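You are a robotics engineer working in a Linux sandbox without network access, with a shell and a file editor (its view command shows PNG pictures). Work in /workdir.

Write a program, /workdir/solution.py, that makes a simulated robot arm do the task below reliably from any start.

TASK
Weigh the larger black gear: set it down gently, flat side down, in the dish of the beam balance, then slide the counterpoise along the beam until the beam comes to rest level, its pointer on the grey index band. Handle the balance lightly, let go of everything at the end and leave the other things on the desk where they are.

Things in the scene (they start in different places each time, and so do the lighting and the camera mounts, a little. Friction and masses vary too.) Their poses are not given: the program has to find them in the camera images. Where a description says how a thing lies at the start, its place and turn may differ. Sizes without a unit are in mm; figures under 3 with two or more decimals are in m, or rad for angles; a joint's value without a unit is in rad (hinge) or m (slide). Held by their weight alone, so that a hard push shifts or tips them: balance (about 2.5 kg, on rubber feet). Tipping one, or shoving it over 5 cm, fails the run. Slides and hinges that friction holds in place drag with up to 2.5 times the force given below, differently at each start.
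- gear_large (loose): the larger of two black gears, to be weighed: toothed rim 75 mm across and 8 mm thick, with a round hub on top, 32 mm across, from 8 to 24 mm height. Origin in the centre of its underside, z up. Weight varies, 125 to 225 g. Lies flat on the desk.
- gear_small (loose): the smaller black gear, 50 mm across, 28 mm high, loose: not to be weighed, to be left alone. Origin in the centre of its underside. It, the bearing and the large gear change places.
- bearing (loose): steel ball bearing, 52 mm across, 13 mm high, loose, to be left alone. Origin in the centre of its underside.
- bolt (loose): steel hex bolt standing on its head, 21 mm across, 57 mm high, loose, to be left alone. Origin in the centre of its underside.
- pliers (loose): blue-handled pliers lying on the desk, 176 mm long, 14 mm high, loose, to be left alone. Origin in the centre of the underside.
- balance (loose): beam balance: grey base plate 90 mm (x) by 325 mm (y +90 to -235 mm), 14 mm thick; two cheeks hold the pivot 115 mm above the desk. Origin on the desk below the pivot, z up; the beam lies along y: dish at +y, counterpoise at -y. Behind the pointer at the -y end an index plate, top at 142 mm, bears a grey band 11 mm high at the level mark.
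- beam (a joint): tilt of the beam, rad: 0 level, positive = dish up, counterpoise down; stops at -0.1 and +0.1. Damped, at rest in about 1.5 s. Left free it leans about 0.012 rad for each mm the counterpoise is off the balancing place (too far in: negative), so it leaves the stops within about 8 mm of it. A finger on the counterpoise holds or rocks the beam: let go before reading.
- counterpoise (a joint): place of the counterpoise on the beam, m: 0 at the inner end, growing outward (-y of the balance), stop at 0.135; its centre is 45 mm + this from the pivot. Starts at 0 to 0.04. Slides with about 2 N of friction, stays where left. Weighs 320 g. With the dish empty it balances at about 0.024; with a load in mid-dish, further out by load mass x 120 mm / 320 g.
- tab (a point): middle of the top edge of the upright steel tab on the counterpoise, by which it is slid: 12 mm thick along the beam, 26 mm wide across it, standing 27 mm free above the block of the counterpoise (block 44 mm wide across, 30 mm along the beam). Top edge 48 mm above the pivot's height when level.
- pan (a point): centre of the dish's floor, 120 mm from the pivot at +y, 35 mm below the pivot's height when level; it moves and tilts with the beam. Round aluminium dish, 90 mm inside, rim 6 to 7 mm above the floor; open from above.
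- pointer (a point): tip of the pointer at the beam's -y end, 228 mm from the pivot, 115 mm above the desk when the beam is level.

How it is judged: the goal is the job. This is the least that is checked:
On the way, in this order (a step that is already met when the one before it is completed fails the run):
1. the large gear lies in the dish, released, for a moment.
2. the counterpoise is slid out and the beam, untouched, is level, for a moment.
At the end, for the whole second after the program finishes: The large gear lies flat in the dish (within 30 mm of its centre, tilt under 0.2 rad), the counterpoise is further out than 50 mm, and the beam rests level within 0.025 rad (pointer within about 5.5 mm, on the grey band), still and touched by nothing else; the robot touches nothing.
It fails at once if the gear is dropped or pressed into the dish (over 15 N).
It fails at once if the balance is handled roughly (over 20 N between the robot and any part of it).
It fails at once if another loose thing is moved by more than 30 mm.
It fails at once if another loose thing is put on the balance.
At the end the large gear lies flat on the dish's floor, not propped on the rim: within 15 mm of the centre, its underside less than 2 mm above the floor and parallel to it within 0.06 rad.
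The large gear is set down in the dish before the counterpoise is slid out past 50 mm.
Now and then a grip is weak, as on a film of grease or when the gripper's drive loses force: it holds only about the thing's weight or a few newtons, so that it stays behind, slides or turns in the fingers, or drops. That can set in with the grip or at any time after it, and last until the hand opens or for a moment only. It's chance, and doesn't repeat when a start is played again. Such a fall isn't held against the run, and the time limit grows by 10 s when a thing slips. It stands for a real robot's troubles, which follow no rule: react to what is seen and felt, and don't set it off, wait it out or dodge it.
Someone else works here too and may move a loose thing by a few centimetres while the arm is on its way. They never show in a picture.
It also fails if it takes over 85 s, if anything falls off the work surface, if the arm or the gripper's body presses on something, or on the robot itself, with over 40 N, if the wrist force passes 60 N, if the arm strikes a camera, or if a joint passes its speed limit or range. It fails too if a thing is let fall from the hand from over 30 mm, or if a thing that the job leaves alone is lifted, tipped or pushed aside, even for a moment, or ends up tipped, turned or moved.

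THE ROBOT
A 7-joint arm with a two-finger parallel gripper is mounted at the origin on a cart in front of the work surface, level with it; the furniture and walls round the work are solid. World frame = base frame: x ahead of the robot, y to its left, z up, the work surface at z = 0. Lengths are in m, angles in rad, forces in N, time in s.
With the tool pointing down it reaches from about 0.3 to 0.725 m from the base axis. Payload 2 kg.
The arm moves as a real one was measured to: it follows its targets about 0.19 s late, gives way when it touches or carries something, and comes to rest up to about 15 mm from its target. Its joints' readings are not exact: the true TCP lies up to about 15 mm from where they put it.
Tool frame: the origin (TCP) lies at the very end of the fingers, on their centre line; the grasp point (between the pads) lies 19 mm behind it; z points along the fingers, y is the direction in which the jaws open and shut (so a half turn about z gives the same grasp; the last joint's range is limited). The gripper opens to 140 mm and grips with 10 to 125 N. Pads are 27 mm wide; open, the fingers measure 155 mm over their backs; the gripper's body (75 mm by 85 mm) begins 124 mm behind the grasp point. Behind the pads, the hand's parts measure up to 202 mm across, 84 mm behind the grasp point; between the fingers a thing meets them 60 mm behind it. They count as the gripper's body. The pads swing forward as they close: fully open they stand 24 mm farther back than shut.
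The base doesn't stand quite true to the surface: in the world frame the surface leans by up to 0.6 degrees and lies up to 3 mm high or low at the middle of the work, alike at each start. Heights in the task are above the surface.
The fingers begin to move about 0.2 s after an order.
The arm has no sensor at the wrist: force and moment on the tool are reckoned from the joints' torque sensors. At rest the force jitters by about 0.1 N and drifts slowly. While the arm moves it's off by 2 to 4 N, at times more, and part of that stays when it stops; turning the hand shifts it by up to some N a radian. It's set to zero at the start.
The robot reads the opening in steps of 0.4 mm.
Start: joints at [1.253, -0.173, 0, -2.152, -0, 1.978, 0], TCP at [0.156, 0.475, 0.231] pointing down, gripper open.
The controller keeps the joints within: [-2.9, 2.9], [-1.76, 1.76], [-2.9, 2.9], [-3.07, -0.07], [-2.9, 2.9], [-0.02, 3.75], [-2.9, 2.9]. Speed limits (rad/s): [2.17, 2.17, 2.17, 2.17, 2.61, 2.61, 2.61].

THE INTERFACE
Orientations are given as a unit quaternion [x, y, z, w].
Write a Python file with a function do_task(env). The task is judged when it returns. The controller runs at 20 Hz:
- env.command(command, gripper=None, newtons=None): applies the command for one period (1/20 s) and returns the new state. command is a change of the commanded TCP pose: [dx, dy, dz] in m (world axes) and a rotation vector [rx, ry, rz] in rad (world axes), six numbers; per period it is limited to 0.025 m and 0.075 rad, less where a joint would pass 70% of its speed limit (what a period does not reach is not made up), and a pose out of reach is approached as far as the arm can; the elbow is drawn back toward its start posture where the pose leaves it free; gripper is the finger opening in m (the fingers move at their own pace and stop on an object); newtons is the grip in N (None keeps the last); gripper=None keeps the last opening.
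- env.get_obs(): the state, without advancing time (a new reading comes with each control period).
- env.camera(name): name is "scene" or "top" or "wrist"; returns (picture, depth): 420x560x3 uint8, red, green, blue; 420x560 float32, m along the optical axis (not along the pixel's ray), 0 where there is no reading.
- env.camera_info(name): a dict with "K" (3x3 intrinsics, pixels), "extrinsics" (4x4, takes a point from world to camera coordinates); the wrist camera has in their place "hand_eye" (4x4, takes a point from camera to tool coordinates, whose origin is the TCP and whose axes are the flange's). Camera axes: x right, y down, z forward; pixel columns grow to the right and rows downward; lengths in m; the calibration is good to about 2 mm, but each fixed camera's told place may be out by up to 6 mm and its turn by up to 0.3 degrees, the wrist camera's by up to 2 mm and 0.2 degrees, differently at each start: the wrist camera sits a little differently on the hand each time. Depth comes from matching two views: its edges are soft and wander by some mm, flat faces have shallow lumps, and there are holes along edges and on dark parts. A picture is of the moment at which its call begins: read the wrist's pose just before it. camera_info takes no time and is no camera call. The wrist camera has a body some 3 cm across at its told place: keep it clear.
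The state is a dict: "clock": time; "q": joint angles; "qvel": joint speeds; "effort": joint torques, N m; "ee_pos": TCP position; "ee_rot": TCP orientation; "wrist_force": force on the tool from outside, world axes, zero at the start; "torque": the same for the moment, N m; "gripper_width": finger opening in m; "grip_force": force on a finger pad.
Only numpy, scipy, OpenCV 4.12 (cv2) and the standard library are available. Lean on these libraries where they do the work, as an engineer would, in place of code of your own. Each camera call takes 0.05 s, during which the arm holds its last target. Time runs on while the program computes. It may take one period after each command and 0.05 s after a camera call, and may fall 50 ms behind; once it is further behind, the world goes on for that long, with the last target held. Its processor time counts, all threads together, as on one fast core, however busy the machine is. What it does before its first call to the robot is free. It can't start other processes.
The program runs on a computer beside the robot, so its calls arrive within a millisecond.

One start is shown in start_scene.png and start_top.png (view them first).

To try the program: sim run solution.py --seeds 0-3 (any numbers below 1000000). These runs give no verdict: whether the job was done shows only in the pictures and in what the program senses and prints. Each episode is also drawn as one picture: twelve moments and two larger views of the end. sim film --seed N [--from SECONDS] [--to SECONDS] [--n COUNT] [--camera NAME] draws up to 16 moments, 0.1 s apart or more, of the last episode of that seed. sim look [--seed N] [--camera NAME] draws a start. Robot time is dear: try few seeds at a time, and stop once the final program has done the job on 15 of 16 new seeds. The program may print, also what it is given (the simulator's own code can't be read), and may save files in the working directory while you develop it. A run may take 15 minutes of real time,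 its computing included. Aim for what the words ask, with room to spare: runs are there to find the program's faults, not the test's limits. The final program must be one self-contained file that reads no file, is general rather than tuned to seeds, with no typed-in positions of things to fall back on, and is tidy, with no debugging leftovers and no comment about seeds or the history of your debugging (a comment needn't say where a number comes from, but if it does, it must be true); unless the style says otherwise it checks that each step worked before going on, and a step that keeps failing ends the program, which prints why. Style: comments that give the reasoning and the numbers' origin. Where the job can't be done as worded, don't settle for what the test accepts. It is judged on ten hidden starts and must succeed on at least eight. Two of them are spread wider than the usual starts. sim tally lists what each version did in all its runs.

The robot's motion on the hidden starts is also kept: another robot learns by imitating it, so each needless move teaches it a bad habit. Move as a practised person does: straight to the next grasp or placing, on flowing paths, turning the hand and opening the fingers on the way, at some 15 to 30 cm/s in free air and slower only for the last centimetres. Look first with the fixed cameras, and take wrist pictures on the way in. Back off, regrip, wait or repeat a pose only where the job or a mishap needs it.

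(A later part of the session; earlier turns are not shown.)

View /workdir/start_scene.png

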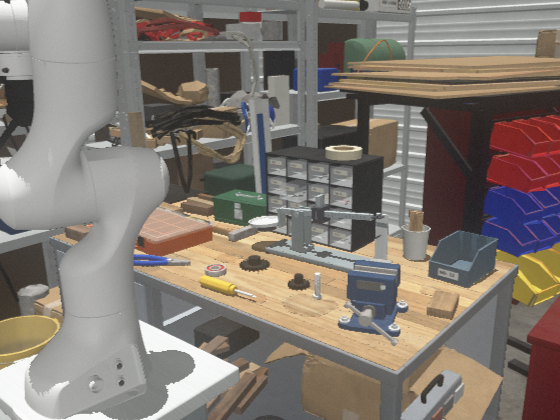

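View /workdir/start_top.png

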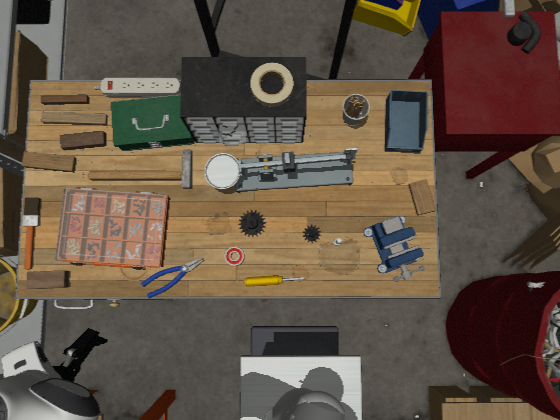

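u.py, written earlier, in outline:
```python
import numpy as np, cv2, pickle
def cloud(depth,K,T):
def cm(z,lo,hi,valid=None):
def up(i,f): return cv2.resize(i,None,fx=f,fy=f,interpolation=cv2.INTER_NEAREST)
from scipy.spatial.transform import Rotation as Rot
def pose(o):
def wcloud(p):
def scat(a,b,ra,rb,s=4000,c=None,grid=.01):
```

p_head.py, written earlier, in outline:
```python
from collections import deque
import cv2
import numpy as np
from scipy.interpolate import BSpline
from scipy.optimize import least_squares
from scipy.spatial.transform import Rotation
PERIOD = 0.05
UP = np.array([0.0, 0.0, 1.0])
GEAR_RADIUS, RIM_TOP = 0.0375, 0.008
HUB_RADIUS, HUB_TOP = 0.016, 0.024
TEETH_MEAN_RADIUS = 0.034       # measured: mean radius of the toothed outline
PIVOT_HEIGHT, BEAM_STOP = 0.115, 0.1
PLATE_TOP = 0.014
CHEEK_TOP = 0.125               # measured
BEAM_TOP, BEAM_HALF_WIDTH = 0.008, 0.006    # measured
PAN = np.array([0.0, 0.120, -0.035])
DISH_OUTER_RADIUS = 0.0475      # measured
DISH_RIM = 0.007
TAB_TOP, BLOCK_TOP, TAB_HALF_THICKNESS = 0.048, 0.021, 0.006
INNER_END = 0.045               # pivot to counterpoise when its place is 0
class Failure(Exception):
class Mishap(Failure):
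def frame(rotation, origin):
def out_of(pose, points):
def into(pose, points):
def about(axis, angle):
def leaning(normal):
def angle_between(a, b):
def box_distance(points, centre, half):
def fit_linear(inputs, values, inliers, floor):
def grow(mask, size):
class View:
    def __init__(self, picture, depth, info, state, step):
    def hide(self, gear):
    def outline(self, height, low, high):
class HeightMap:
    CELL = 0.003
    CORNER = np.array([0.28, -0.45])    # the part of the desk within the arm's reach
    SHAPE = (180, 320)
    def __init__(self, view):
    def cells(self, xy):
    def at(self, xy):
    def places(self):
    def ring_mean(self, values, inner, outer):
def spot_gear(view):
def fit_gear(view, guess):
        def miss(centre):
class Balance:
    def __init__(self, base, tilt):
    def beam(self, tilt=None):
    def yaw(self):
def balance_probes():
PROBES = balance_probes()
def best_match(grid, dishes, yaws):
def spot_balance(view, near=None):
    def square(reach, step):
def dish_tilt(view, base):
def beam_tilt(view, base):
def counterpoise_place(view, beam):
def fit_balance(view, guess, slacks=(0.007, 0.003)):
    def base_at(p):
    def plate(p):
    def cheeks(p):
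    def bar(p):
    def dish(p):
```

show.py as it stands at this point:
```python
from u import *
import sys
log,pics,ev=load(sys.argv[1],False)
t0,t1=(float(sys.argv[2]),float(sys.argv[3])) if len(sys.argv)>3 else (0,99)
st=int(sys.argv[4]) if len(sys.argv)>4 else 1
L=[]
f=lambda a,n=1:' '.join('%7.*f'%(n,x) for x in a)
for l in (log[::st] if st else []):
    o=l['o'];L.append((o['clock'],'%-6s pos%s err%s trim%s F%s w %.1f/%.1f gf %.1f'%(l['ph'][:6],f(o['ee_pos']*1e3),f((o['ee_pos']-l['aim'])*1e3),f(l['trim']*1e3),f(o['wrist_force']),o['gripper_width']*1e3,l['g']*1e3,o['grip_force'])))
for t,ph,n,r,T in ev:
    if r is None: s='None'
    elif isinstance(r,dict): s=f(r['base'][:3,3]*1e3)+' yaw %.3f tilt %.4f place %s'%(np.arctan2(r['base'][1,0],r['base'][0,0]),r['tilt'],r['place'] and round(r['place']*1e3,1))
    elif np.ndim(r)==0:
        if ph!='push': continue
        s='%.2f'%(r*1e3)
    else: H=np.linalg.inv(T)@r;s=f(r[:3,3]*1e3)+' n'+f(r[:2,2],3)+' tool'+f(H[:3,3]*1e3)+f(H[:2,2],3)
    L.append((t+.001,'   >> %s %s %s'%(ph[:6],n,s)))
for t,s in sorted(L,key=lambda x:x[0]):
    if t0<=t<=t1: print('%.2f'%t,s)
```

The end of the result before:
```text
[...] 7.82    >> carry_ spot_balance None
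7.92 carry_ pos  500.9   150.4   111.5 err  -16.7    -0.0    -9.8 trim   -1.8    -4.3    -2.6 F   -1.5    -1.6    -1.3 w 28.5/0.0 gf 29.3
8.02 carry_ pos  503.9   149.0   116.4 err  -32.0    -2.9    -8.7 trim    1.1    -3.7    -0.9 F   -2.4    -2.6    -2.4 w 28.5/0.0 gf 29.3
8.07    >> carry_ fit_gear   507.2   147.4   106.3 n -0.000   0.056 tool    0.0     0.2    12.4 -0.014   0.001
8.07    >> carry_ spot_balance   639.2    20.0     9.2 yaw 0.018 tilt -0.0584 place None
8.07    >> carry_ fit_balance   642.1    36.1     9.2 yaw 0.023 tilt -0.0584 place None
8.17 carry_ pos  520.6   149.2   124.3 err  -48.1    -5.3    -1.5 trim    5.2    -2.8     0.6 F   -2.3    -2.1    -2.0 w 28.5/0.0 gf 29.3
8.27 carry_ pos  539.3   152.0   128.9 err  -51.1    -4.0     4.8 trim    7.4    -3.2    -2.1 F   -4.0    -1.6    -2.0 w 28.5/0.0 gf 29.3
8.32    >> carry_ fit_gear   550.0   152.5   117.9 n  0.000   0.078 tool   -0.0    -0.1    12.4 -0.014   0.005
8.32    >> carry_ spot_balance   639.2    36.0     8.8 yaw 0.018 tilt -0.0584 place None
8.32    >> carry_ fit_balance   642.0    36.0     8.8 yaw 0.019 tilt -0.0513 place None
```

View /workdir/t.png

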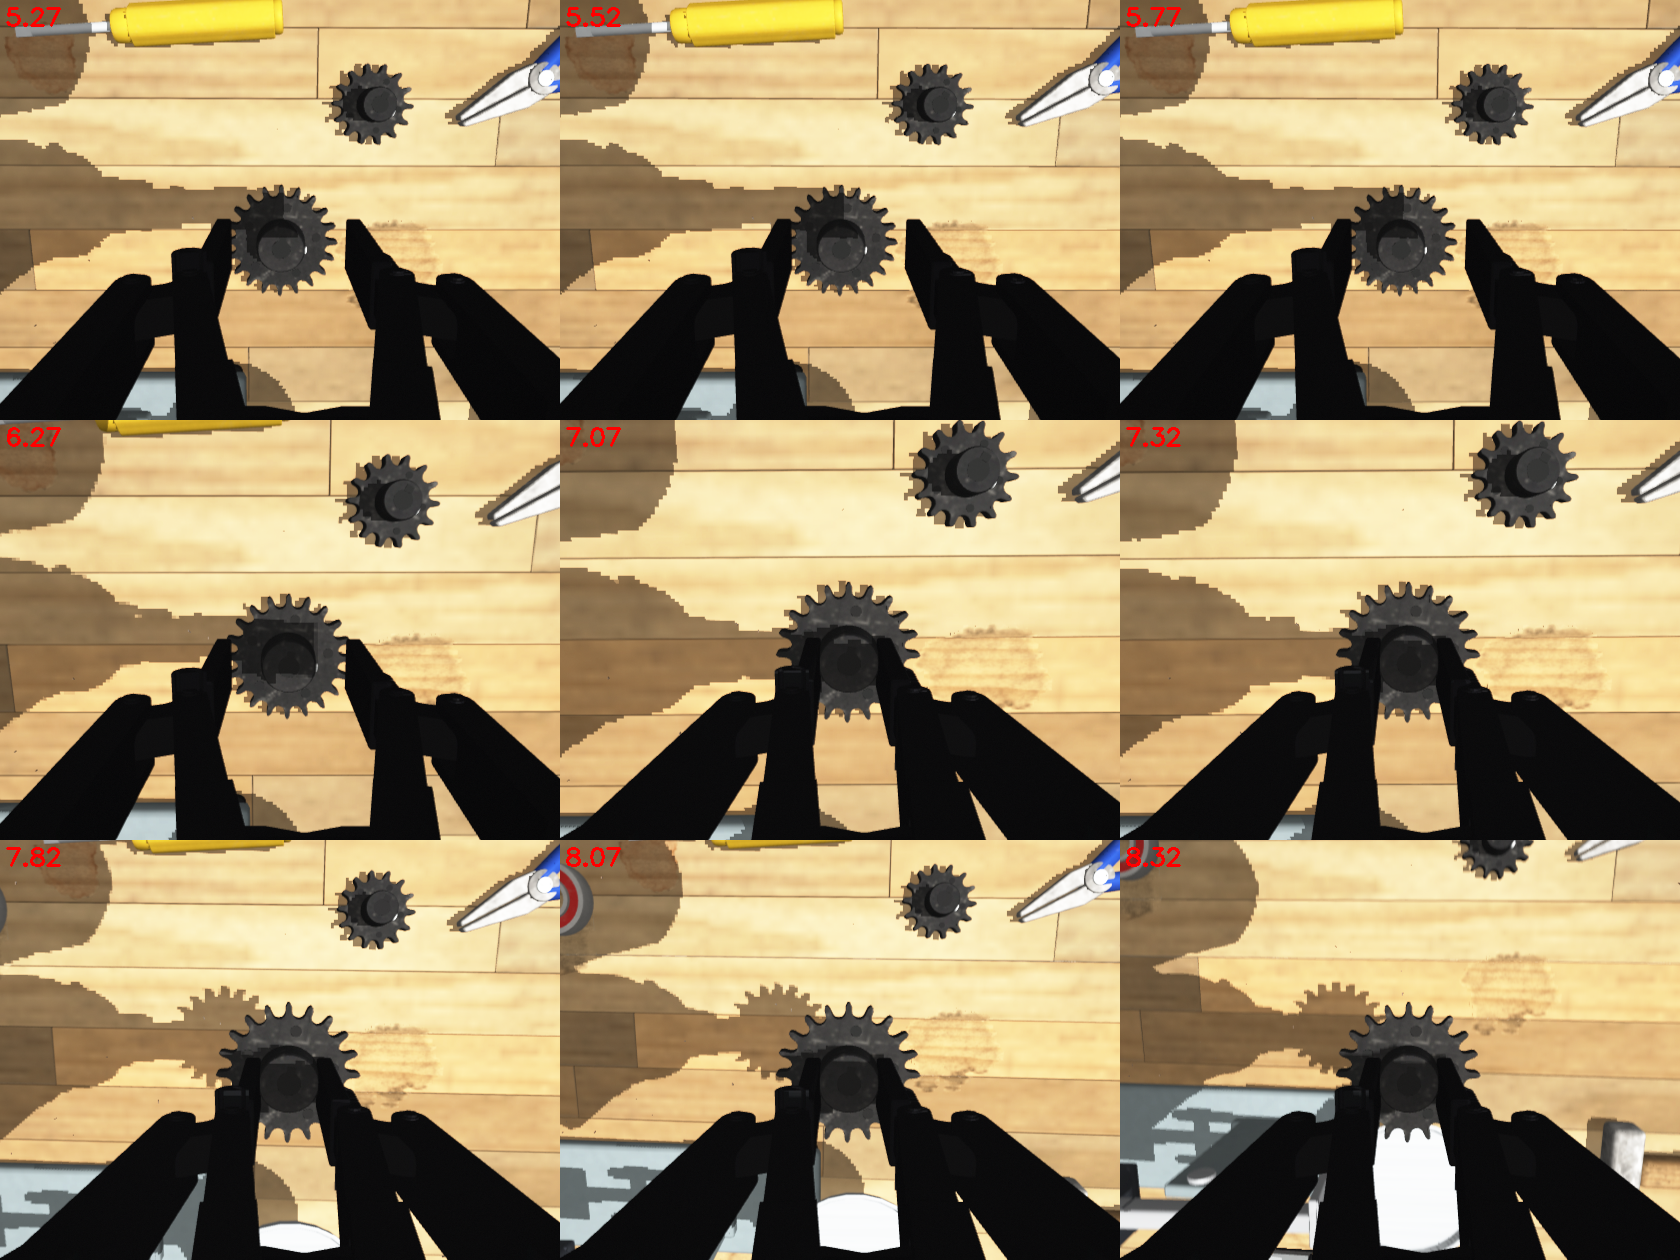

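```bash
cd /workdir; cat > a10.py <<'E'
from u import *
import p_head as S
ims=[]
for k in (2,4):
    log,pics,ev=load(k);A=[];Bb=[]
    for e in ev:
        if e[2]=='fit_balance' and e[1]=='go_to_tab' and e[3]:
            p=min(pics,key=lambda p:abs(p['obs']['clock']-e[0]));v=S.View(p['im'],p['d'],p['info'],p['obs'],(1,1));b=S.Balance(e[3]['base'],e[3]['tilt'])
            P=S.into(b.beam(),v.points);A.append(P[v.outline(P[...,2],.003,.011)|v.outline(P[...,2],-.038,-.025)])
            P=S.into(b.base,v.points);A.append(P[v.outline(P[...,2],.01,.018)]*[1,1,0]+[0,0,.05])
    A=np.vstack(A);ims.append(scat(A[:,1],A[:,0],(-.05,.18),(-.055,.055),s=7000,c=cm(A[:,2][None],-.04,.06)[0]))
cv2.imwrite('t.png',np.vstack(ims))
E
python3 a10.py; python3 show.py 4 0 20 2| grep -v "counterpoise_pl" | cut -c1-140 | awk '$1>2.3&&$1<7.8 || $1>9.5'
```

View /workdir/t.png

```text
2.33 pick_g pos  483.2   238.6   124.7 err   -3.0    -9.1    13.4 trim    0.1    14.1     1.1 F   -0.8    -2.3    -1.6 w 58.1/58.0 gf 0.0
2.43 pick_g pos  483.9   248.1   121.2 err   -2.2    -0.6    24.7 trim   -2.9     9.2    -3.2 F    0.9    -1.9    -0.6 w 58.1/58.0 gf 0.0
2.48    >> pick_g fit_gear   485.3   249.8     8.1 n -0.012  -0.002 tool    0.2     1.9   109.8 -0.001   0.004
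2.58 pick_g pos  483.6   255.7   106.3 err   -2.2     6.2    39.9 trim   -0.8     5.3    -6.1 F   -0.1    -0.7    -0.7 w 58.1/58.0 gf 0.0
2.68 pick_g pos  484.3   255.0    89.6 err   -1.2     5.4    40.2 trim   -0.8     4.2    -6.4 F   -1.1    -1.5    -0.6 w 58.1/58.0 gf 0.0
2.73    >> pick_g fit_gear   485.5   250.8     7.9 n -0.020  -0.003 tool   -0.9     3.3    71.1 -0.004  -0.001
2.83 pick_g pos  484.6   250.2    56.8 err   -0.7     0.0    23.5 trim   -1.9     4.3    -5.3 F    0.4    -2.4    -1.3 w 58.1/58.0 gf 0.0
2.93 pick_g pos  484.0   247.7    39.5 err   -1.3    -2.7    12.2 trim   -0.5     8.0    -0.9 F    0.6    -2.6    -2.2 w 58.1/58.0 gf 0.0
3.03 pick_g pos  483.6   248.8    29.3 err   -1.7    -1.8     5.8 trim   -0.6     7.5     0.3 F    1.2    -2.0    -2.7 w 58.1/58.0 gf 0.0
3.13 pick_g pos  483.0   251.3    25.0 err   -2.3     0.7     3.8 trim    0.3     5.5    -0.3 F    0.6    -2.4    -2.0 w 58.1/58.0 gf 0.0
3.23 pick_g pos  483.1   252.5    23.8 err   -2.2     1.8     3.9 trim    1.1     3.8    -1.9 F    0.5    -2.5    -1.3 w 58.1/58.0 gf 0.0
3.33 pick_g pos  484.1   252.0    23.1 err   -1.1     1.3     3.3 trim    1.1     2.9    -3.1 F    0.2    -2.5    -1.1 w 58.1/58.0 gf 0.0
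3.43 pick_g pos  485.1   250.9    22.1 err   -0.2     0.2     2.2 trim    0.8     2.7    -3.3 F   -0.1    -2.7    -1.3 w 58.1/0.0 gf 0.0
3.53 pick_g pos  485.3   250.6    20.9 err    0.0    -0.1     1.1 trim    1.0     2.0    -2.8 F    0.3    -2.9    -1.2 w 58.1/0.0 gf 0.0
3.63 pick_g pos  484.8   251.3    20.3 err   -0.4     0.6     0.4 trim    1.7     0.7    -2.3 F    0.1    -2.6    -2.0 w 48.2/0.0 gf 0.0
3.73 pick_g pos  484.7   252.0    20.5 err   -0.5     1.3     0.6 trim    2.4    -0.6    -2.3 F    0.4    -1.8    -1.6 w 28.5/0.0 gf 29.3
3.78    >> carry_ fit_gear   485.0   251.3     7.6 n -0.015   0.002 tool   -0.3     0.8    12.9  0.001  -0.003
3.88 carry_ pos  484.9   252.0    20.4 err   -0.4     1.3    -5.5 trim   -6.4    -3.7     3.7 F   -1.1    -1.6     1.5 w 28.5/0.0 gf 29.7
3.98 carry_ pos  485.2   251.9    20.7 err   -0.1     1.1   -15.4 trim   -3.9    -3.0     4.8 F   -0.5    -1.7    -3.6 w 28.5/0.0 gf 29.3
4.03    >> carry_ fit_gear   485.9   250.6     8.6 n -0.019  -0.003 tool    0.1     0.9    12.9 -0.003   0.002
4.13 carry_ pos  485.2   250.3    26.4 err   -0.3    -0.7   -34.5 trim   -1.7    -1.1     7.5 F   -0.8    -2.4    -4.0 w 28.5/0.0 gf 29.3
4.23 carry_ pos  485.3   249.9    37.1 err   -0.2    -1.1   -45.5 trim   -1.8    -0.0    11.6 F   -0.5    -2.5    -5.0 w 28.5/0.0 gf 29.3
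4.28    >> carry_ fit_gear   485.4   249.3    33.2 n -0.012   0.014 tool    0.1     0.6    12.8 -0.004   0.001
4.38 carry_ pos  485.8   252.2    70.0 err   -0.1     1.1   -42.5 trim   -1.5     0.2    11.8 F   -1.4    -2.9    -2.8 w 28.5/0.0 gf 29.3
4.48 carry_ pos  487.0   254.7    95.0 err   -2.1     5.5   -31.3 trim   -2.8    -4.6     6.8 F   -0.1    -1.3    -1.7 w 28.5/0.0 gf 29.3
4.53    >> carry_ fit_gear   488.5   253.4    93.9 n -0.015   0.044 tool    0.9     0.9    12.8 -0.004   0.000
4.53    >> carry_ spot_balance   626.0    76.4    10.5 yaw 0.270 tilt 0.0895 place None
4.53    >> carry_ fit_balance   626.6    77.2    10.5 yaw 0.286 tilt 0.0895 place None
4.63 carry_ pos  488.9   252.5   124.9 err  -15.3     6.3   -17.2 trim    0.5    -5.2     1.1 F   -0.1     0.2    -1.3 w 28.5/0.0 gf 29.3
4.73 carry_ pos  493.2   249.3   135.4 err  -25.4     8.8   -13.8 trim    3.8    -4.5    -1.7 F   -1.9    -0.5    -2.6 w 28.5/0.0 gf 29.3
4.78    >> carry_ fit_gear   498.5   244.9   126.4 n -0.033   0.074 tool    0.2     1.4    12.9 -0.002  -0.003
4.78    >> carry_ fit_balance   626.4    76.6    10.6 yaw 0.289 tilt 0.0895 place None
4.88 carry_ pos  509.7   241.5   145.9 err  -36.5    16.2    -6.0 trim    4.7    -4.2    -0.1 F   -1.1    -0.9    -2.0 w 28.5/0.0 gf 29.3
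4.98 carry_ pos  524.7   235.0   150.5 err  -38.8    20.3     0.4 trim    5.1    -1.2     0.2 F   -3.0    -0.2    -4.1 w 28.5/0.0 gf 29.3
5.03    >> carry_ fit_gear   535.7   228.3   139.4 n -0.043   0.092 tool    0.7     1.2    12.9  0.000  -0.002
5.03    >> carry_ fit_balance   626.1    75.2    10.7 yaw 0.280 tilt 0.1015 place None
5.13 carry_ pos  555.3   218.4   152.9 err  -25.1    15.1     7.4 trim    8.1     2.0    -1.0 F    1.3    -1.6    -2.4 w 28.5/0.0 gf 29.3
5.23 carry_ pos  572.4   206.5   149.8 err  -13.4     7.3     8.2 trim    5.9     7.5    -1.7 F    1.0    -0.7    -3.2 w 28.5/0.0 gf 29.3
5.28    >> carry_ fit_gear   579.6   199.5   134.4 n -0.053   0.104 tool    0.4     0.9    12.9 -0.003  -0.003
5.28    >> carry_ fit_balance   625.1    73.7    10.3 yaw 0.280 tilt 0.1012 place None
5.38 carry_ pos  584.7   195.8   141.1 err   -3.6    -0.2     4.3 trim    5.3    10.3    -0.3 F    1.0    -2.7    -3.1 w 28.5/0.0 gf 29.3
5.48 carry_ pos  586.8   195.1   136.4 err   -1.7     0.0     2.3 trim    5.4     8.8     1.5 F    0.7    -2.3    -2.7 w 28.5/0.0 gf 29.3
5.53    >> carry_ fit_gear   588.5   193.4   122.4 n -0.044   0.110 tool    0.4     0.9    12.8 -0.006  -0.000
5.53    >> carry_ fit_balance   625.2    73.0    10.3 yaw 0.281 tilt 0.1005 place None
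5.63 carry_ pos  587.8   196.3   133.4 err   -0.7     1.9    -0.3 trim    5.8     4.5     2.2 F    1.2    -1.7    -3.1 w 28.5/0.0 gf 29.3
5.73 set_do pos  587.9   196.2   133.1 err   -0.5     2.2     1.3 trim    6.5     2.6     1.0 F    1.0    -1.6    -2.4 w 28.5/0.0 gf 29.3
5.78    >> set_do fit_gear   588.7   194.6   120.4 n -0.041   0.113 tool    0.2    -0.1    12.9 -0.005  -0.001
5.78    >> set_do fit_balance   625.1    73.0    10.1 yaw 0.280 tilt 0.0998 place None
5.88 set_do pos  588.3   194.7   132.7 err   -0.3     1.2     6.8 trim    2.7     1.1    -0.6 F    1.2    -1.3    -3.0 w 28.5/0.0 gf 29.3
5.98 set_do pos  588.6   193.6   130.9 err   -0.3     0.6     9.1 trim    3.0     1.1    -1.5 F    1.2    -1.2    -2.1 w 28.5/0.0 gf 29.3
6.03    >> set_do fit_gear   589.9   191.2   116.5 n -0.041   0.118 tool    0.3     0.9    12.8 -0.005  -0.007
6.03    >> set_do fit_balance   625.1    73.1    10.1 yaw 0.282 tilt 0.1001 place None
6.13 set_do pos  588.8   193.1   124.3 err    0.0    -0.1     8.5 trim    1.3     4.2    -2.4 F    0.6    -0.2    -2.5 w 28.5/0.0 gf 29.3
6.23 set_do pos  588.6   193.2   119.2 err   -0.0    -0.2     7.4 trim    2.2     3.1    -0.9 F    0.5    -1.6    -1.1 w 28.5/0.0 gf 29.4
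6.28    >> set_do fit_gear   589.6   192.2   104.0 n -0.040   0.114 tool    0.6    -0.2    12.9 -0.006  -0.004
6.28    >> set_do fit_balance   625.0    73.3    10.1 yaw 0.279 tilt 0.0737 place None
6.38 set_do pos  588.7   193.0   112.9 err   -0.2     0.4     7.1 trim    2.9     1.0    -0.2 F    1.1    -1.0    -1.8 w 28.5/0.0 gf 29.3
6.48 set_do pos  588.9   192.4   109.9 err   -0.5     1.5     8.1 trim    2.9     1.3    -0.7 F    0.4    -0.9    -0.9 w 28.5/0.0 gf 29.3
6.53    >> set_do fit_gear   589.5   190.7    95.5 n -0.041   0.109 tool    0.1     0.1    12.9 -0.009  -0.001
6.53    >> set_do fit_balance   624.8    73.4    10.0 yaw 0.281 tilt 0.0198 place None
6.63 set_do pos  589.2   191.6   104.5 err   -0.7     1.7     8.7 trim    4.3     1.8    -0.9 F    0.8    -0.1    -0.5 w 28.5/0.0 gf 29.4
6.73 set_do pos  589.3   190.8   100.7 err   -1.1     2.1     6.9 trim    3.4     1.1    -1.3 F    0.4    -0.6    -0.2 w 28.5/0.0 gf 29.4
6.83 set_do pos  589.7   190.0    96.8 err   -1.0     2.1     4.4 trim    3.0     0.8    -1.5 F   -0.8    -1.1    -0.8 w 28.5/0.0 gf 29.4
6.93 set_do pos  589.9   189.1    93.6 err   -0.9     1.7     2.2 trim    3.1     0.8    -0.9 F   -0.6    -0.9    -1.4 w 28.5/0.0 gf 29.4
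7.03 set_do pos  590.1   188.5    91.6 err   -0.9     1.4     1.2 trim    3.3     0.6    -0.4 F   -0.9    -1.5    -1.5 w 28.5/0.0 gf 29.4
7.13 set_do pos  590.2   188.2    90.8 err   -0.9     1.5     1.4 trim    3.5     0.4    -0.6 F   -0.9    -1.7    -1.4 w 28.5/0.0 gf 29.3
7.23 set_do pos  590.3   188.1    90.6 err   -0.9     1.5     2.2 trim    3.6     0.0    -1.2 F   -0.6    -1.7    -1.2 w 28.5/0.0 gf 29.4
7.33 set_do pos  590.5   187.8    90.1 err   -0.7     1.3     2.7 trim    3.6    -0.2    -1.6 F   -1.2    -1.6    -1.1 w 28.5/0.0 gf 29.4
7.43 set_do pos  590.5   187.7    89.7 err   -0.0     0.0    -0.0 trim    3.3     0.3    -1.0 F   -1.8    -1.6     1.6 w 28.5/58.0 gf 29.6
7.53 set_do pos  590.5   187.7    89.6 err   -0.0     0.0    -0.1 trim    3.3     0.3    -0.9 F   -1.8    -2.3     2.0 w 28.5/58.0 gf 29.7
7.63 set_do pos  590.5   187.8    89.6 err    0.0     0.1    -0.1 trim    3.2     0.2    -0.9 F   -0.4    -1.9    -0.8 w 38.4/58.0 gf 0.0
7.73 go_to_ pos  590.7   188.1    89.6 err    0.3     0.2    -2.8 trim   -0.5    -1.5     1.3 F   -0.4    -1.9     0.1 w 57.7/58.0 gf 0.0
9.58 go_to_ pos  638.4     1.8   186.4 err   -2.6     6.9    11.9 trim    2.6     7.2    -2.5 F   -0.1    -1.8    -1.2 w 58.1/58.0 gf 0.0
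9.68 go_to_ pos  640.3    -3.5   179.5 err   -0.7     2.4     9.3 trim    2.2     7.7    -3.2 F    0.2    -1.7    -1.3 w 58.1/58.0 gf 0.0
9.78 go_to_ pos  641.3    -4.7   173.5 err    0.3     1.6     6.1 trim    1.6     6.6    -3.0 F    0.4    -1.8    -1.0 w 58.1/58.0 gf 0.0
9.88 go_to_ pos  641.3    -3.3   168.9 err    0.3     3.1     3.2 trim    1.5     3.7    -2.3 F    0.3    -1.7    -0.8 w 58.1/58.0 gf 0.0
9.98 push   pos  640.9    -2.4   166.3 err   -0.4     4.8     0.9 trim    2.1     1.0    -2.0 F    0.1    -1.5    -0.4 w 58.1/50.5 gf 0.0
9.98    >> push fit_balance   620.7    68.7     8.1 yaw 0.280 tilt -0.1000 place 40.1
10.13 push   pos  640.7    -4.2   165.7 err   -2.0     8.8     0.2 trim    4.8     1.5    -1.3 F    0.1    -0.9    -0.2 w 58.1/28.0 gf 0.0
10.18    >> push fit_balance   620.6    68.5     8.0 yaw 0.280 tilt -0.1008 place 39.8
10.28 push   pos  640.8    -9.3   165.7 err   -3.4     9.5     0.1 trim    6.2     2.1    -0.5 F   -0.1    -1.9    -1.0 w 40.5/24.0 gf 0.0
10.38 push   pos  641.6   -12.5   165.9 err   -3.6    10.2     0.2 trim    5.9     1.9    -0.6 F   -1.7     0.3    -2.3 w 24.3/24.0 gf 1.4
10.38    >> push fit_balance   620.6    68.1     7.9 yaw 0.279 tilt -0.0968 place 40.8
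10.53 push   pos  642.1   -13.8   164.2 err   -6.1    19.5    -1.7 trim    3.7     0.0     0.5 F   -3.0     2.1    -1.9 w 23.9/24.0 gf 1.7
10.58    >> push fit_balance   620.6    68.0     7.9 yaw 0.280 tilt -0.0638 place 41.5
10.68 push   pos  643.6   -20.1   162.8 err   -7.8    24.7    -3.2 trim    3.9    -0.4     1.8 F   -2.1     2.9    -3.9 w 23.9/24.0 gf 2.1
10.78 push   pos  645.6   -28.0   163.1 err   -7.1    21.7    -3.0 trim    4.2     0.3     2.6 F   -2.0     2.8    -3.4 w 23.9/24.0 gf 2.1
10.78    >> push fit_balance   620.4    67.2     7.7 yaw 0.281 tilt -0.0497 place 53.6
10.93 push   pos  648.8   -40.5   164.1 err   -5.1    14.0    -2.0 trim    4.3     2.1     2.5 F   -2.1     2.2    -2.1 w 23.9/24.0 gf 2.0
10.98    >> push fit_balance   620.2    66.2     7.5 yaw 0.281 tilt -0.0534 place 68.7
11.08 push   pos  650.5   -46.9   164.2 err   -3.8     9.7    -1.9 trim    4.4     1.9     2.7 F   -1.8     1.8    -3.0 w 23.9/24.0 gf 1.9
11.08    >> push fit_balance   620.1    66.2     7.4 yaw 0.281 tilt -0.0516 place 72.7
11.18    >> push fit_balance   619.9    66.5     7.4 yaw 0.281 tilt -0.0472 place 73.4
11.28 push   pos  650.7   -47.7   163.8 err   -4.0    11.2    -2.4 trim    5.1    -0.3     4.0 F   -2.5     1.9    -3.3 w 23.9/24.0 gf 1.9
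11.28    >> push fit_balance   619.8    66.6     7.3 yaw 0.281 tilt -0.0468 place 73.5
11.38    >> push fit_balance   619.9    66.7     7.4 yaw 0.281 tilt -0.0495 place 74.0
11.48 push   pos  651.2   -49.5   164.6 err   -4.0    11.4    -1.6 trim    5.5    -1.9     4.5 F   -3.4     2.3    -4.0 w 23.9/24.0 gf 1.9
11.48    >> push fit_balance   619.9    66.6     7.3 yaw 0.281 tilt -0.0537 place 76.0
11.58    >> push fit_balance   619.8    66.6     7.3 yaw 0.281 tilt -0.0580 place 78.2
11.68 read_b pos  652.1   -53.0   165.3 err    0.2    -0.7     0.0 trim    3.4     3.2     3.7 F   -3.3     2.2    -4.0 w 23.9/58.0 gf 1.9
11.78 read_b pos  652.4   -52.1   165.3 err    0.4     0.2     0.0 trim    3.4     3.2     3.7 F   -2.0    -1.7    -2.0 w 23.9/58.0 gf 0.0
11.88 read_b pos  653.5   -48.7   166.2 err    1.5     3.6     0.9 trim    3.4     3.2     3.7 F   -0.4    -1.5    -2.0 w 33.8/58.0 gf 0.0
11.93    >> read_b fit_balance   619.7    66.5     7.2 yaw 0.280 tilt -0.0457 place 79.5
12.03 read_b pos  654.3   -45.7   166.8 err    0.4     1.6     0.3 trim    1.4    -1.9     2.6 F   -0.1    -1.3    -2.2 w 58.1/58.0 gf 0.0
12.03    >> read_b fit_balance   619.7    66.6     7.3 yaw 0.280 tilt -0.0395 place 79.5
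12.13    >> read_b fit_balance   619.8    66.6     7.3 yaw 0.279 tilt -0.0352 place 79.2
12.23 read_b pos  654.3   -45.6   166.8 err   -0.0    -0.2    -0.0 trim    1.0    -3.7     2.2 F   -0.2    -1.8    -2.1 w 58.1/58.0 gf 0.0
12.23    >> read_b fit_balance   619.8    66.7     7.3 yaw 0.279 tilt -0.0325 place 79.7
12.33    >> read_b fit_balance   619.7    66.9     7.3 yaw 0.279 tilt -0.0305 place 79.1
12.43 read_b pos  654.3   -45.8   166.7 err   -0.0    -0.1    -0.0 trim    1.0    -3.4     2.3 F   -0.0    -1.5    -2.3 w 58.1/58.0 gf 0.0
12.43    >> read_b fit_balance   619.7    66.9     7.3 yaw 0.279 tilt -0.0309 place 79.8
12.53    >> read_b fit_balance   619.7    66.7     7.3 yaw 0.279 tilt -0.0302 place 79.3
12.63 read_b pos  654.3   -45.9   166.7 err   -0.0    -0.0    -0.0 trim    1.0    -3.3     2.3 F   -0.1    -1.4    -2.3 w 58.1/58.0 gf 0.0
12.63    >> read_b fit_balance   619.7    66.7     7.3 yaw 0.280 tilt -0.0323 place 79.0
12.78 read_b pos  654.3   -45.9   166.6 err    0.5     0.2     0.5 trim    2.2     3.1     3.5 F   -0.1    -1.6    -2.4 w 58.1/58.0 gf 0.0
12.88 read_b pos  654.3   -45.0   166.6 err    2.3     1.6     2.5 trim   -0.7     2.5     3.1 F   -0.3    -1.7    -2.5 w 58.1/58.0 gf 0.0
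12.98 read_b pos  654.9   -42.7   166.5 err    4.0     4.2     3.6 trim   -0.9    -0.6     3.7 F    0.4    -1.4    -2.9 w 58.1/58.0 gf 0.0
13.08 push   pos  655.8   -42.6   165.8 err    4.9     5.1     3.1 trim   -2.6    -2.7     3.2 F    0.0    -0.8    -2.7 w 58.1/50.5 gf 0.0
13.08    >> push fit_balance   619.8    66.7     7.4 yaw 0.279 tilt -0.0363 place 79.1
13.18    >> push fit_balance   619.8    66.7     7.4 yaw 0.280 tilt -0.0357 place 78.8
13.28 push   pos  653.2   -47.5   164.3 err    0.3     6.9     1.5 trim    4.5    -1.6     2.2 F    0.2    -1.3    -2.0 w 51.0/27.3 gf 0.0
13.28    >> push fit_balance   619.7    66.8     7.3 yaw 0.280 tilt -0.0355 place 79.5
13.38    >> push fit_balance   619.5    66.9     7.3 yaw 0.282 tilt -0.0356 place 79.7
13.48 push   pos  652.9   -52.8   164.4 err   -0.9     4.7     1.5 trim    4.4    -1.3     1.5 F    0.3    -1.0    -2.1 w 28.2/27.3 gf 0.0
13.48    >> push fit_balance   619.4    67.1     7.2 yaw 0.281 tilt -0.0357 place 80.3
13.58    >> push fit_balance   619.5    66.9     7.3 yaw 0.280 tilt -0.0350 place 80.2
13.68 push   pos  653.3   -55.3   165.1 err   -1.0     4.1     2.1 trim    4.1    -2.6     0.7 F    0.5    -0.3    -2.1 w 27.1/27.3 gf 0.0
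13.68    >> push fit_balance   619.4    66.8     7.2 yaw 0.280 tilt -0.0345 place 80.1
13.78    >> push fit_balance   619.3    67.2     7.2 yaw 0.281 tilt -0.0326 place 80.6
13.88 push   pos  653.4   -56.0   164.2 err   -1.1     4.4     1.3 trim    3.9    -3.8     0.0 F    0.5     0.5    -2.2 w 27.1/27.3 gf 0.4
13.88    >> push fit_balance   619.3    66.9     7.2 yaw 0.280 tilt -0.0273 place 80.1
13.98    >> push fit_balance   619.4    66.8     7.2 yaw 0.280 tilt -0.0221 place 80.4
14.08 push   pos  653.6   -56.6   163.0 err   -1.1     4.8     0.1 trim    3.6    -4.6     0.5 F   -0.1     1.3    -2.3 w 27.1/27.3 gf 0.7
14.08    >> push fit_balance   619.3    66.9     7.2 yaw 0.282 tilt -0.0172 place 80.0
14.18    >> push fit_balance   619.4    66.9     7.2 yaw 0.281 tilt -0.0143 place 80.3
14.28 push   pos  653.7   -56.8   162.5 err   -1.3     5.5    -0.5 trim    3.2    -4.9     1.0 F   -0.3     1.5    -2.3 w 27.1/27.3 gf 0.9
14.28    >> push fit_balance   619.4    67.0     7.2 yaw 0.280 tilt -0.0126 place 80.2
14.38    >> push fit_balance   619.5    67.0     7.2 yaw 0.279 tilt -0.0126 place 80.2
14.48 push   pos  653.7   -56.9   162.4 err   -1.5     6.4    -0.5 trim    3.0    -5.4     1.2 F   -0.5     2.1    -2.6 w 27.1/27.3 gf 1.2
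14.48    >> push fit_balance   619.5    66.5     7.2 yaw 0.281 tilt -0.0121 place 79.7
14.58    >> push fit_balance   619.5    66.6     7.2 yaw 0.280 tilt -0.0116 place 80.2
14.68 push   pos  653.8   -57.1   162.2 err   -1.8     7.3    -0.8 trim    2.6    -5.9     1.4 F   -1.1     2.8    -2.9 w 27.1/27.3 gf 1.5
14.68    >> push fit_balance   619.4    66.7     7.2 yaw 0.280 tilt -0.0099 place 80.1
14.78    >> push fit_balance   619.4    66.9     7.2 yaw 0.280 tilt -0.0076 place 80.4
14.88 push   pos  653.9   -57.4   161.7 err   -1.9     8.0    -1.3 trim    2.3    -6.4     2.1 F   -1.7     3.2    -3.1 w 27.1/27.3 gf 1.7
14.88    >> push fit_balance   619.4    66.5     7.2 yaw 0.280 tilt -0.0060 place 80.2
14.98    >> push fit_balance   619.6    66.6     7.1 yaw 0.279 tilt -0.0047 place 80.0
15.08 push   pos  653.9   -57.6   161.4 err   -2.1     8.7    -1.6 trim    2.0    -6.8     2.7 F   -2.1     3.2    -3.3 w 27.1/27.3 gf 1.8
15.08    >> push fit_balance   619.7    66.5     7.2 yaw 0.278 tilt -0.0033 place 79.9
15.18    >> push fit_balance   619.4    66.5     7.2 yaw 0.280 tilt -0.0041 place 80.4
15.28 push   pos  654.2   -58.6   161.7 err   -2.1     8.7    -1.4 trim    1.6    -7.0     3.2 F   -1.8     3.1    -3.1 w 27.1/27.3 gf 1.9
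15.28    >> push fit_balance   619.5    66.7     7.2 yaw 0.280 tilt -0.0056 place 81.6
15.43 read_b pos  654.5   -59.4   161.9 err    0.2    -0.4     0.2 trim    0.3    -2.2     2.5 F   -1.7     1.5    -3.0 w 27.1/58.0 gf 1.6
15.53 read_b pos  654.7   -58.7   162.1 err    0.4     0.3     0.3 trim    0.3    -2.2     2.5 F   -0.1    -0.9    -2.2 w 27.1/58.0 gf 0.0
15.63 read_b pos  654.9   -58.0   162.3 err    0.6     1.0     0.5 trim    0.3    -2.2     2.5 F    0.1    -0.6    -1.4 w 49.6/58.0 gf 0.0
15.63    >> read_b fit_balance   619.4    66.8     7.2 yaw 0.280 tilt -0.0057 place 82.3
15.73    >> read_b fit_balance   619.4    66.8     7.1 yaw 0.279 tilt -0.0046 place 82.7
15.83 read_b pos  655.0   -58.0   162.4 err    0.0    -0.1     0.0 trim   -0.4    -3.5     1.9 F    0.8    -1.2    -1.5 w 58.1/58.0 gf 0.0
15.83    >> read_b fit_balance   619.4    66.8     7.1 yaw 0.279 tilt -0.0046 place 82.1
15.93    >> read_b fit_balance   619.4    66.8     7.1 yaw 0.279 tilt -0.0043 place 82.4
16.03 read_b pos  655.0   -58.1   162.4 err   -0.0    -0.1    -0.0 trim   -0.4    -3.2     1.9 F    0.5    -1.0    -1.4 w 58.1/58.0 gf 0.0
16.03    >> read_b fit_balance   619.2    67.0     7.2 yaw 0.280 tilt -0.0042 place 82.9
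16.13    >> read_b fit_balance   619.2    67.1     7.2 yaw 0.281 tilt -0.0047 place 82.8
16.23 read_b pos  655.0   -58.1   162.4 err    0.0     0.0    -0.0 trim   -0.4    -3.1     1.9 F    0.7    -1.2    -1.2 w 58.1/58.0 gf 0.0
16.23    >> read_b fit_balance   619.2    67.0     7.2 yaw 0.280 tilt -0.0051 place 82.6
16.33    >> read_b fit_balance   619.2    67.0     7.2 yaw 0.280 tilt -0.0054 place 82.7
16.43 read_b pos  655.0   -58.0   162.4 err    0.0     0.1    -0.0 trim   -0.4    -3.2     1.9 F    0.3    -1.0    -1.1 w 58.1/58.0 gf 0.0
16.53 withdr pos  655.1   -57.9   162.4 err    0.0     0.1    -2.7 trim   -0.8    -2.1     3.3 F    0.4    -1.2    -1.5 w 58.1/58.0 gf 0.0
16.63 withdr pos  655.8   -57.5   163.2 err    0.8     0.5    -9.7 trim   -3.8    -1.9     5.5 F   -0.2    -1.1    -1.7 w 58.1/58.0 gf 0.0
16.73 withdr pos  657.6   -57.1   166.1 err    2.6     0.8   -19.4 trim   -7.2    -2.1     7.2 F   -0.0    -1.6    -2.9 w 58.1/58.0 gf 0.0
16.83 withdr pos  657.0   -57.1   173.4 err    1.9     0.9   -23.0 trim   -7.6    -2.3     7.7 F   -0.2    -1.3    -3.6 w 58.1/58.0 gf 0.0
16.93 withdr pos  655.3   -57.2   185.8 err    0.3     0.7   -17.5 trim   -6.5    -2.4     7.1 F   -0.8    -0.7    -1.9 w 58.1/58.0 gf 0.0
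17.03 withdr pos  654.7   -57.4   199.1 err   -0.3     0.6    -8.5 trim   -6.1    -2.4     4.8 F    0.2    -0.9    -0.8 w 58.1/58.0 gf 0.0
17.13 withdr pos  655.0   -57.4   208.4 err   -0.1     0.5    -2.0 trim   -6.4    -2.5     2.3 F    0.8    -0.8    -0.0 w 58.1/58.0 gf 0.0
17.23 withdr pos  655.3   -57.5   211.9 err    0.2     0.4    -0.3 trim   -6.7    -2.6     1.9 F    1.4    -0.6    -0.3 w 58.1/58.0 gf 0.0
17.28    >> withdr fit_balance   619.8    65.9     7.4 yaw 0.278 tilt -0.0056 place 82.2
```

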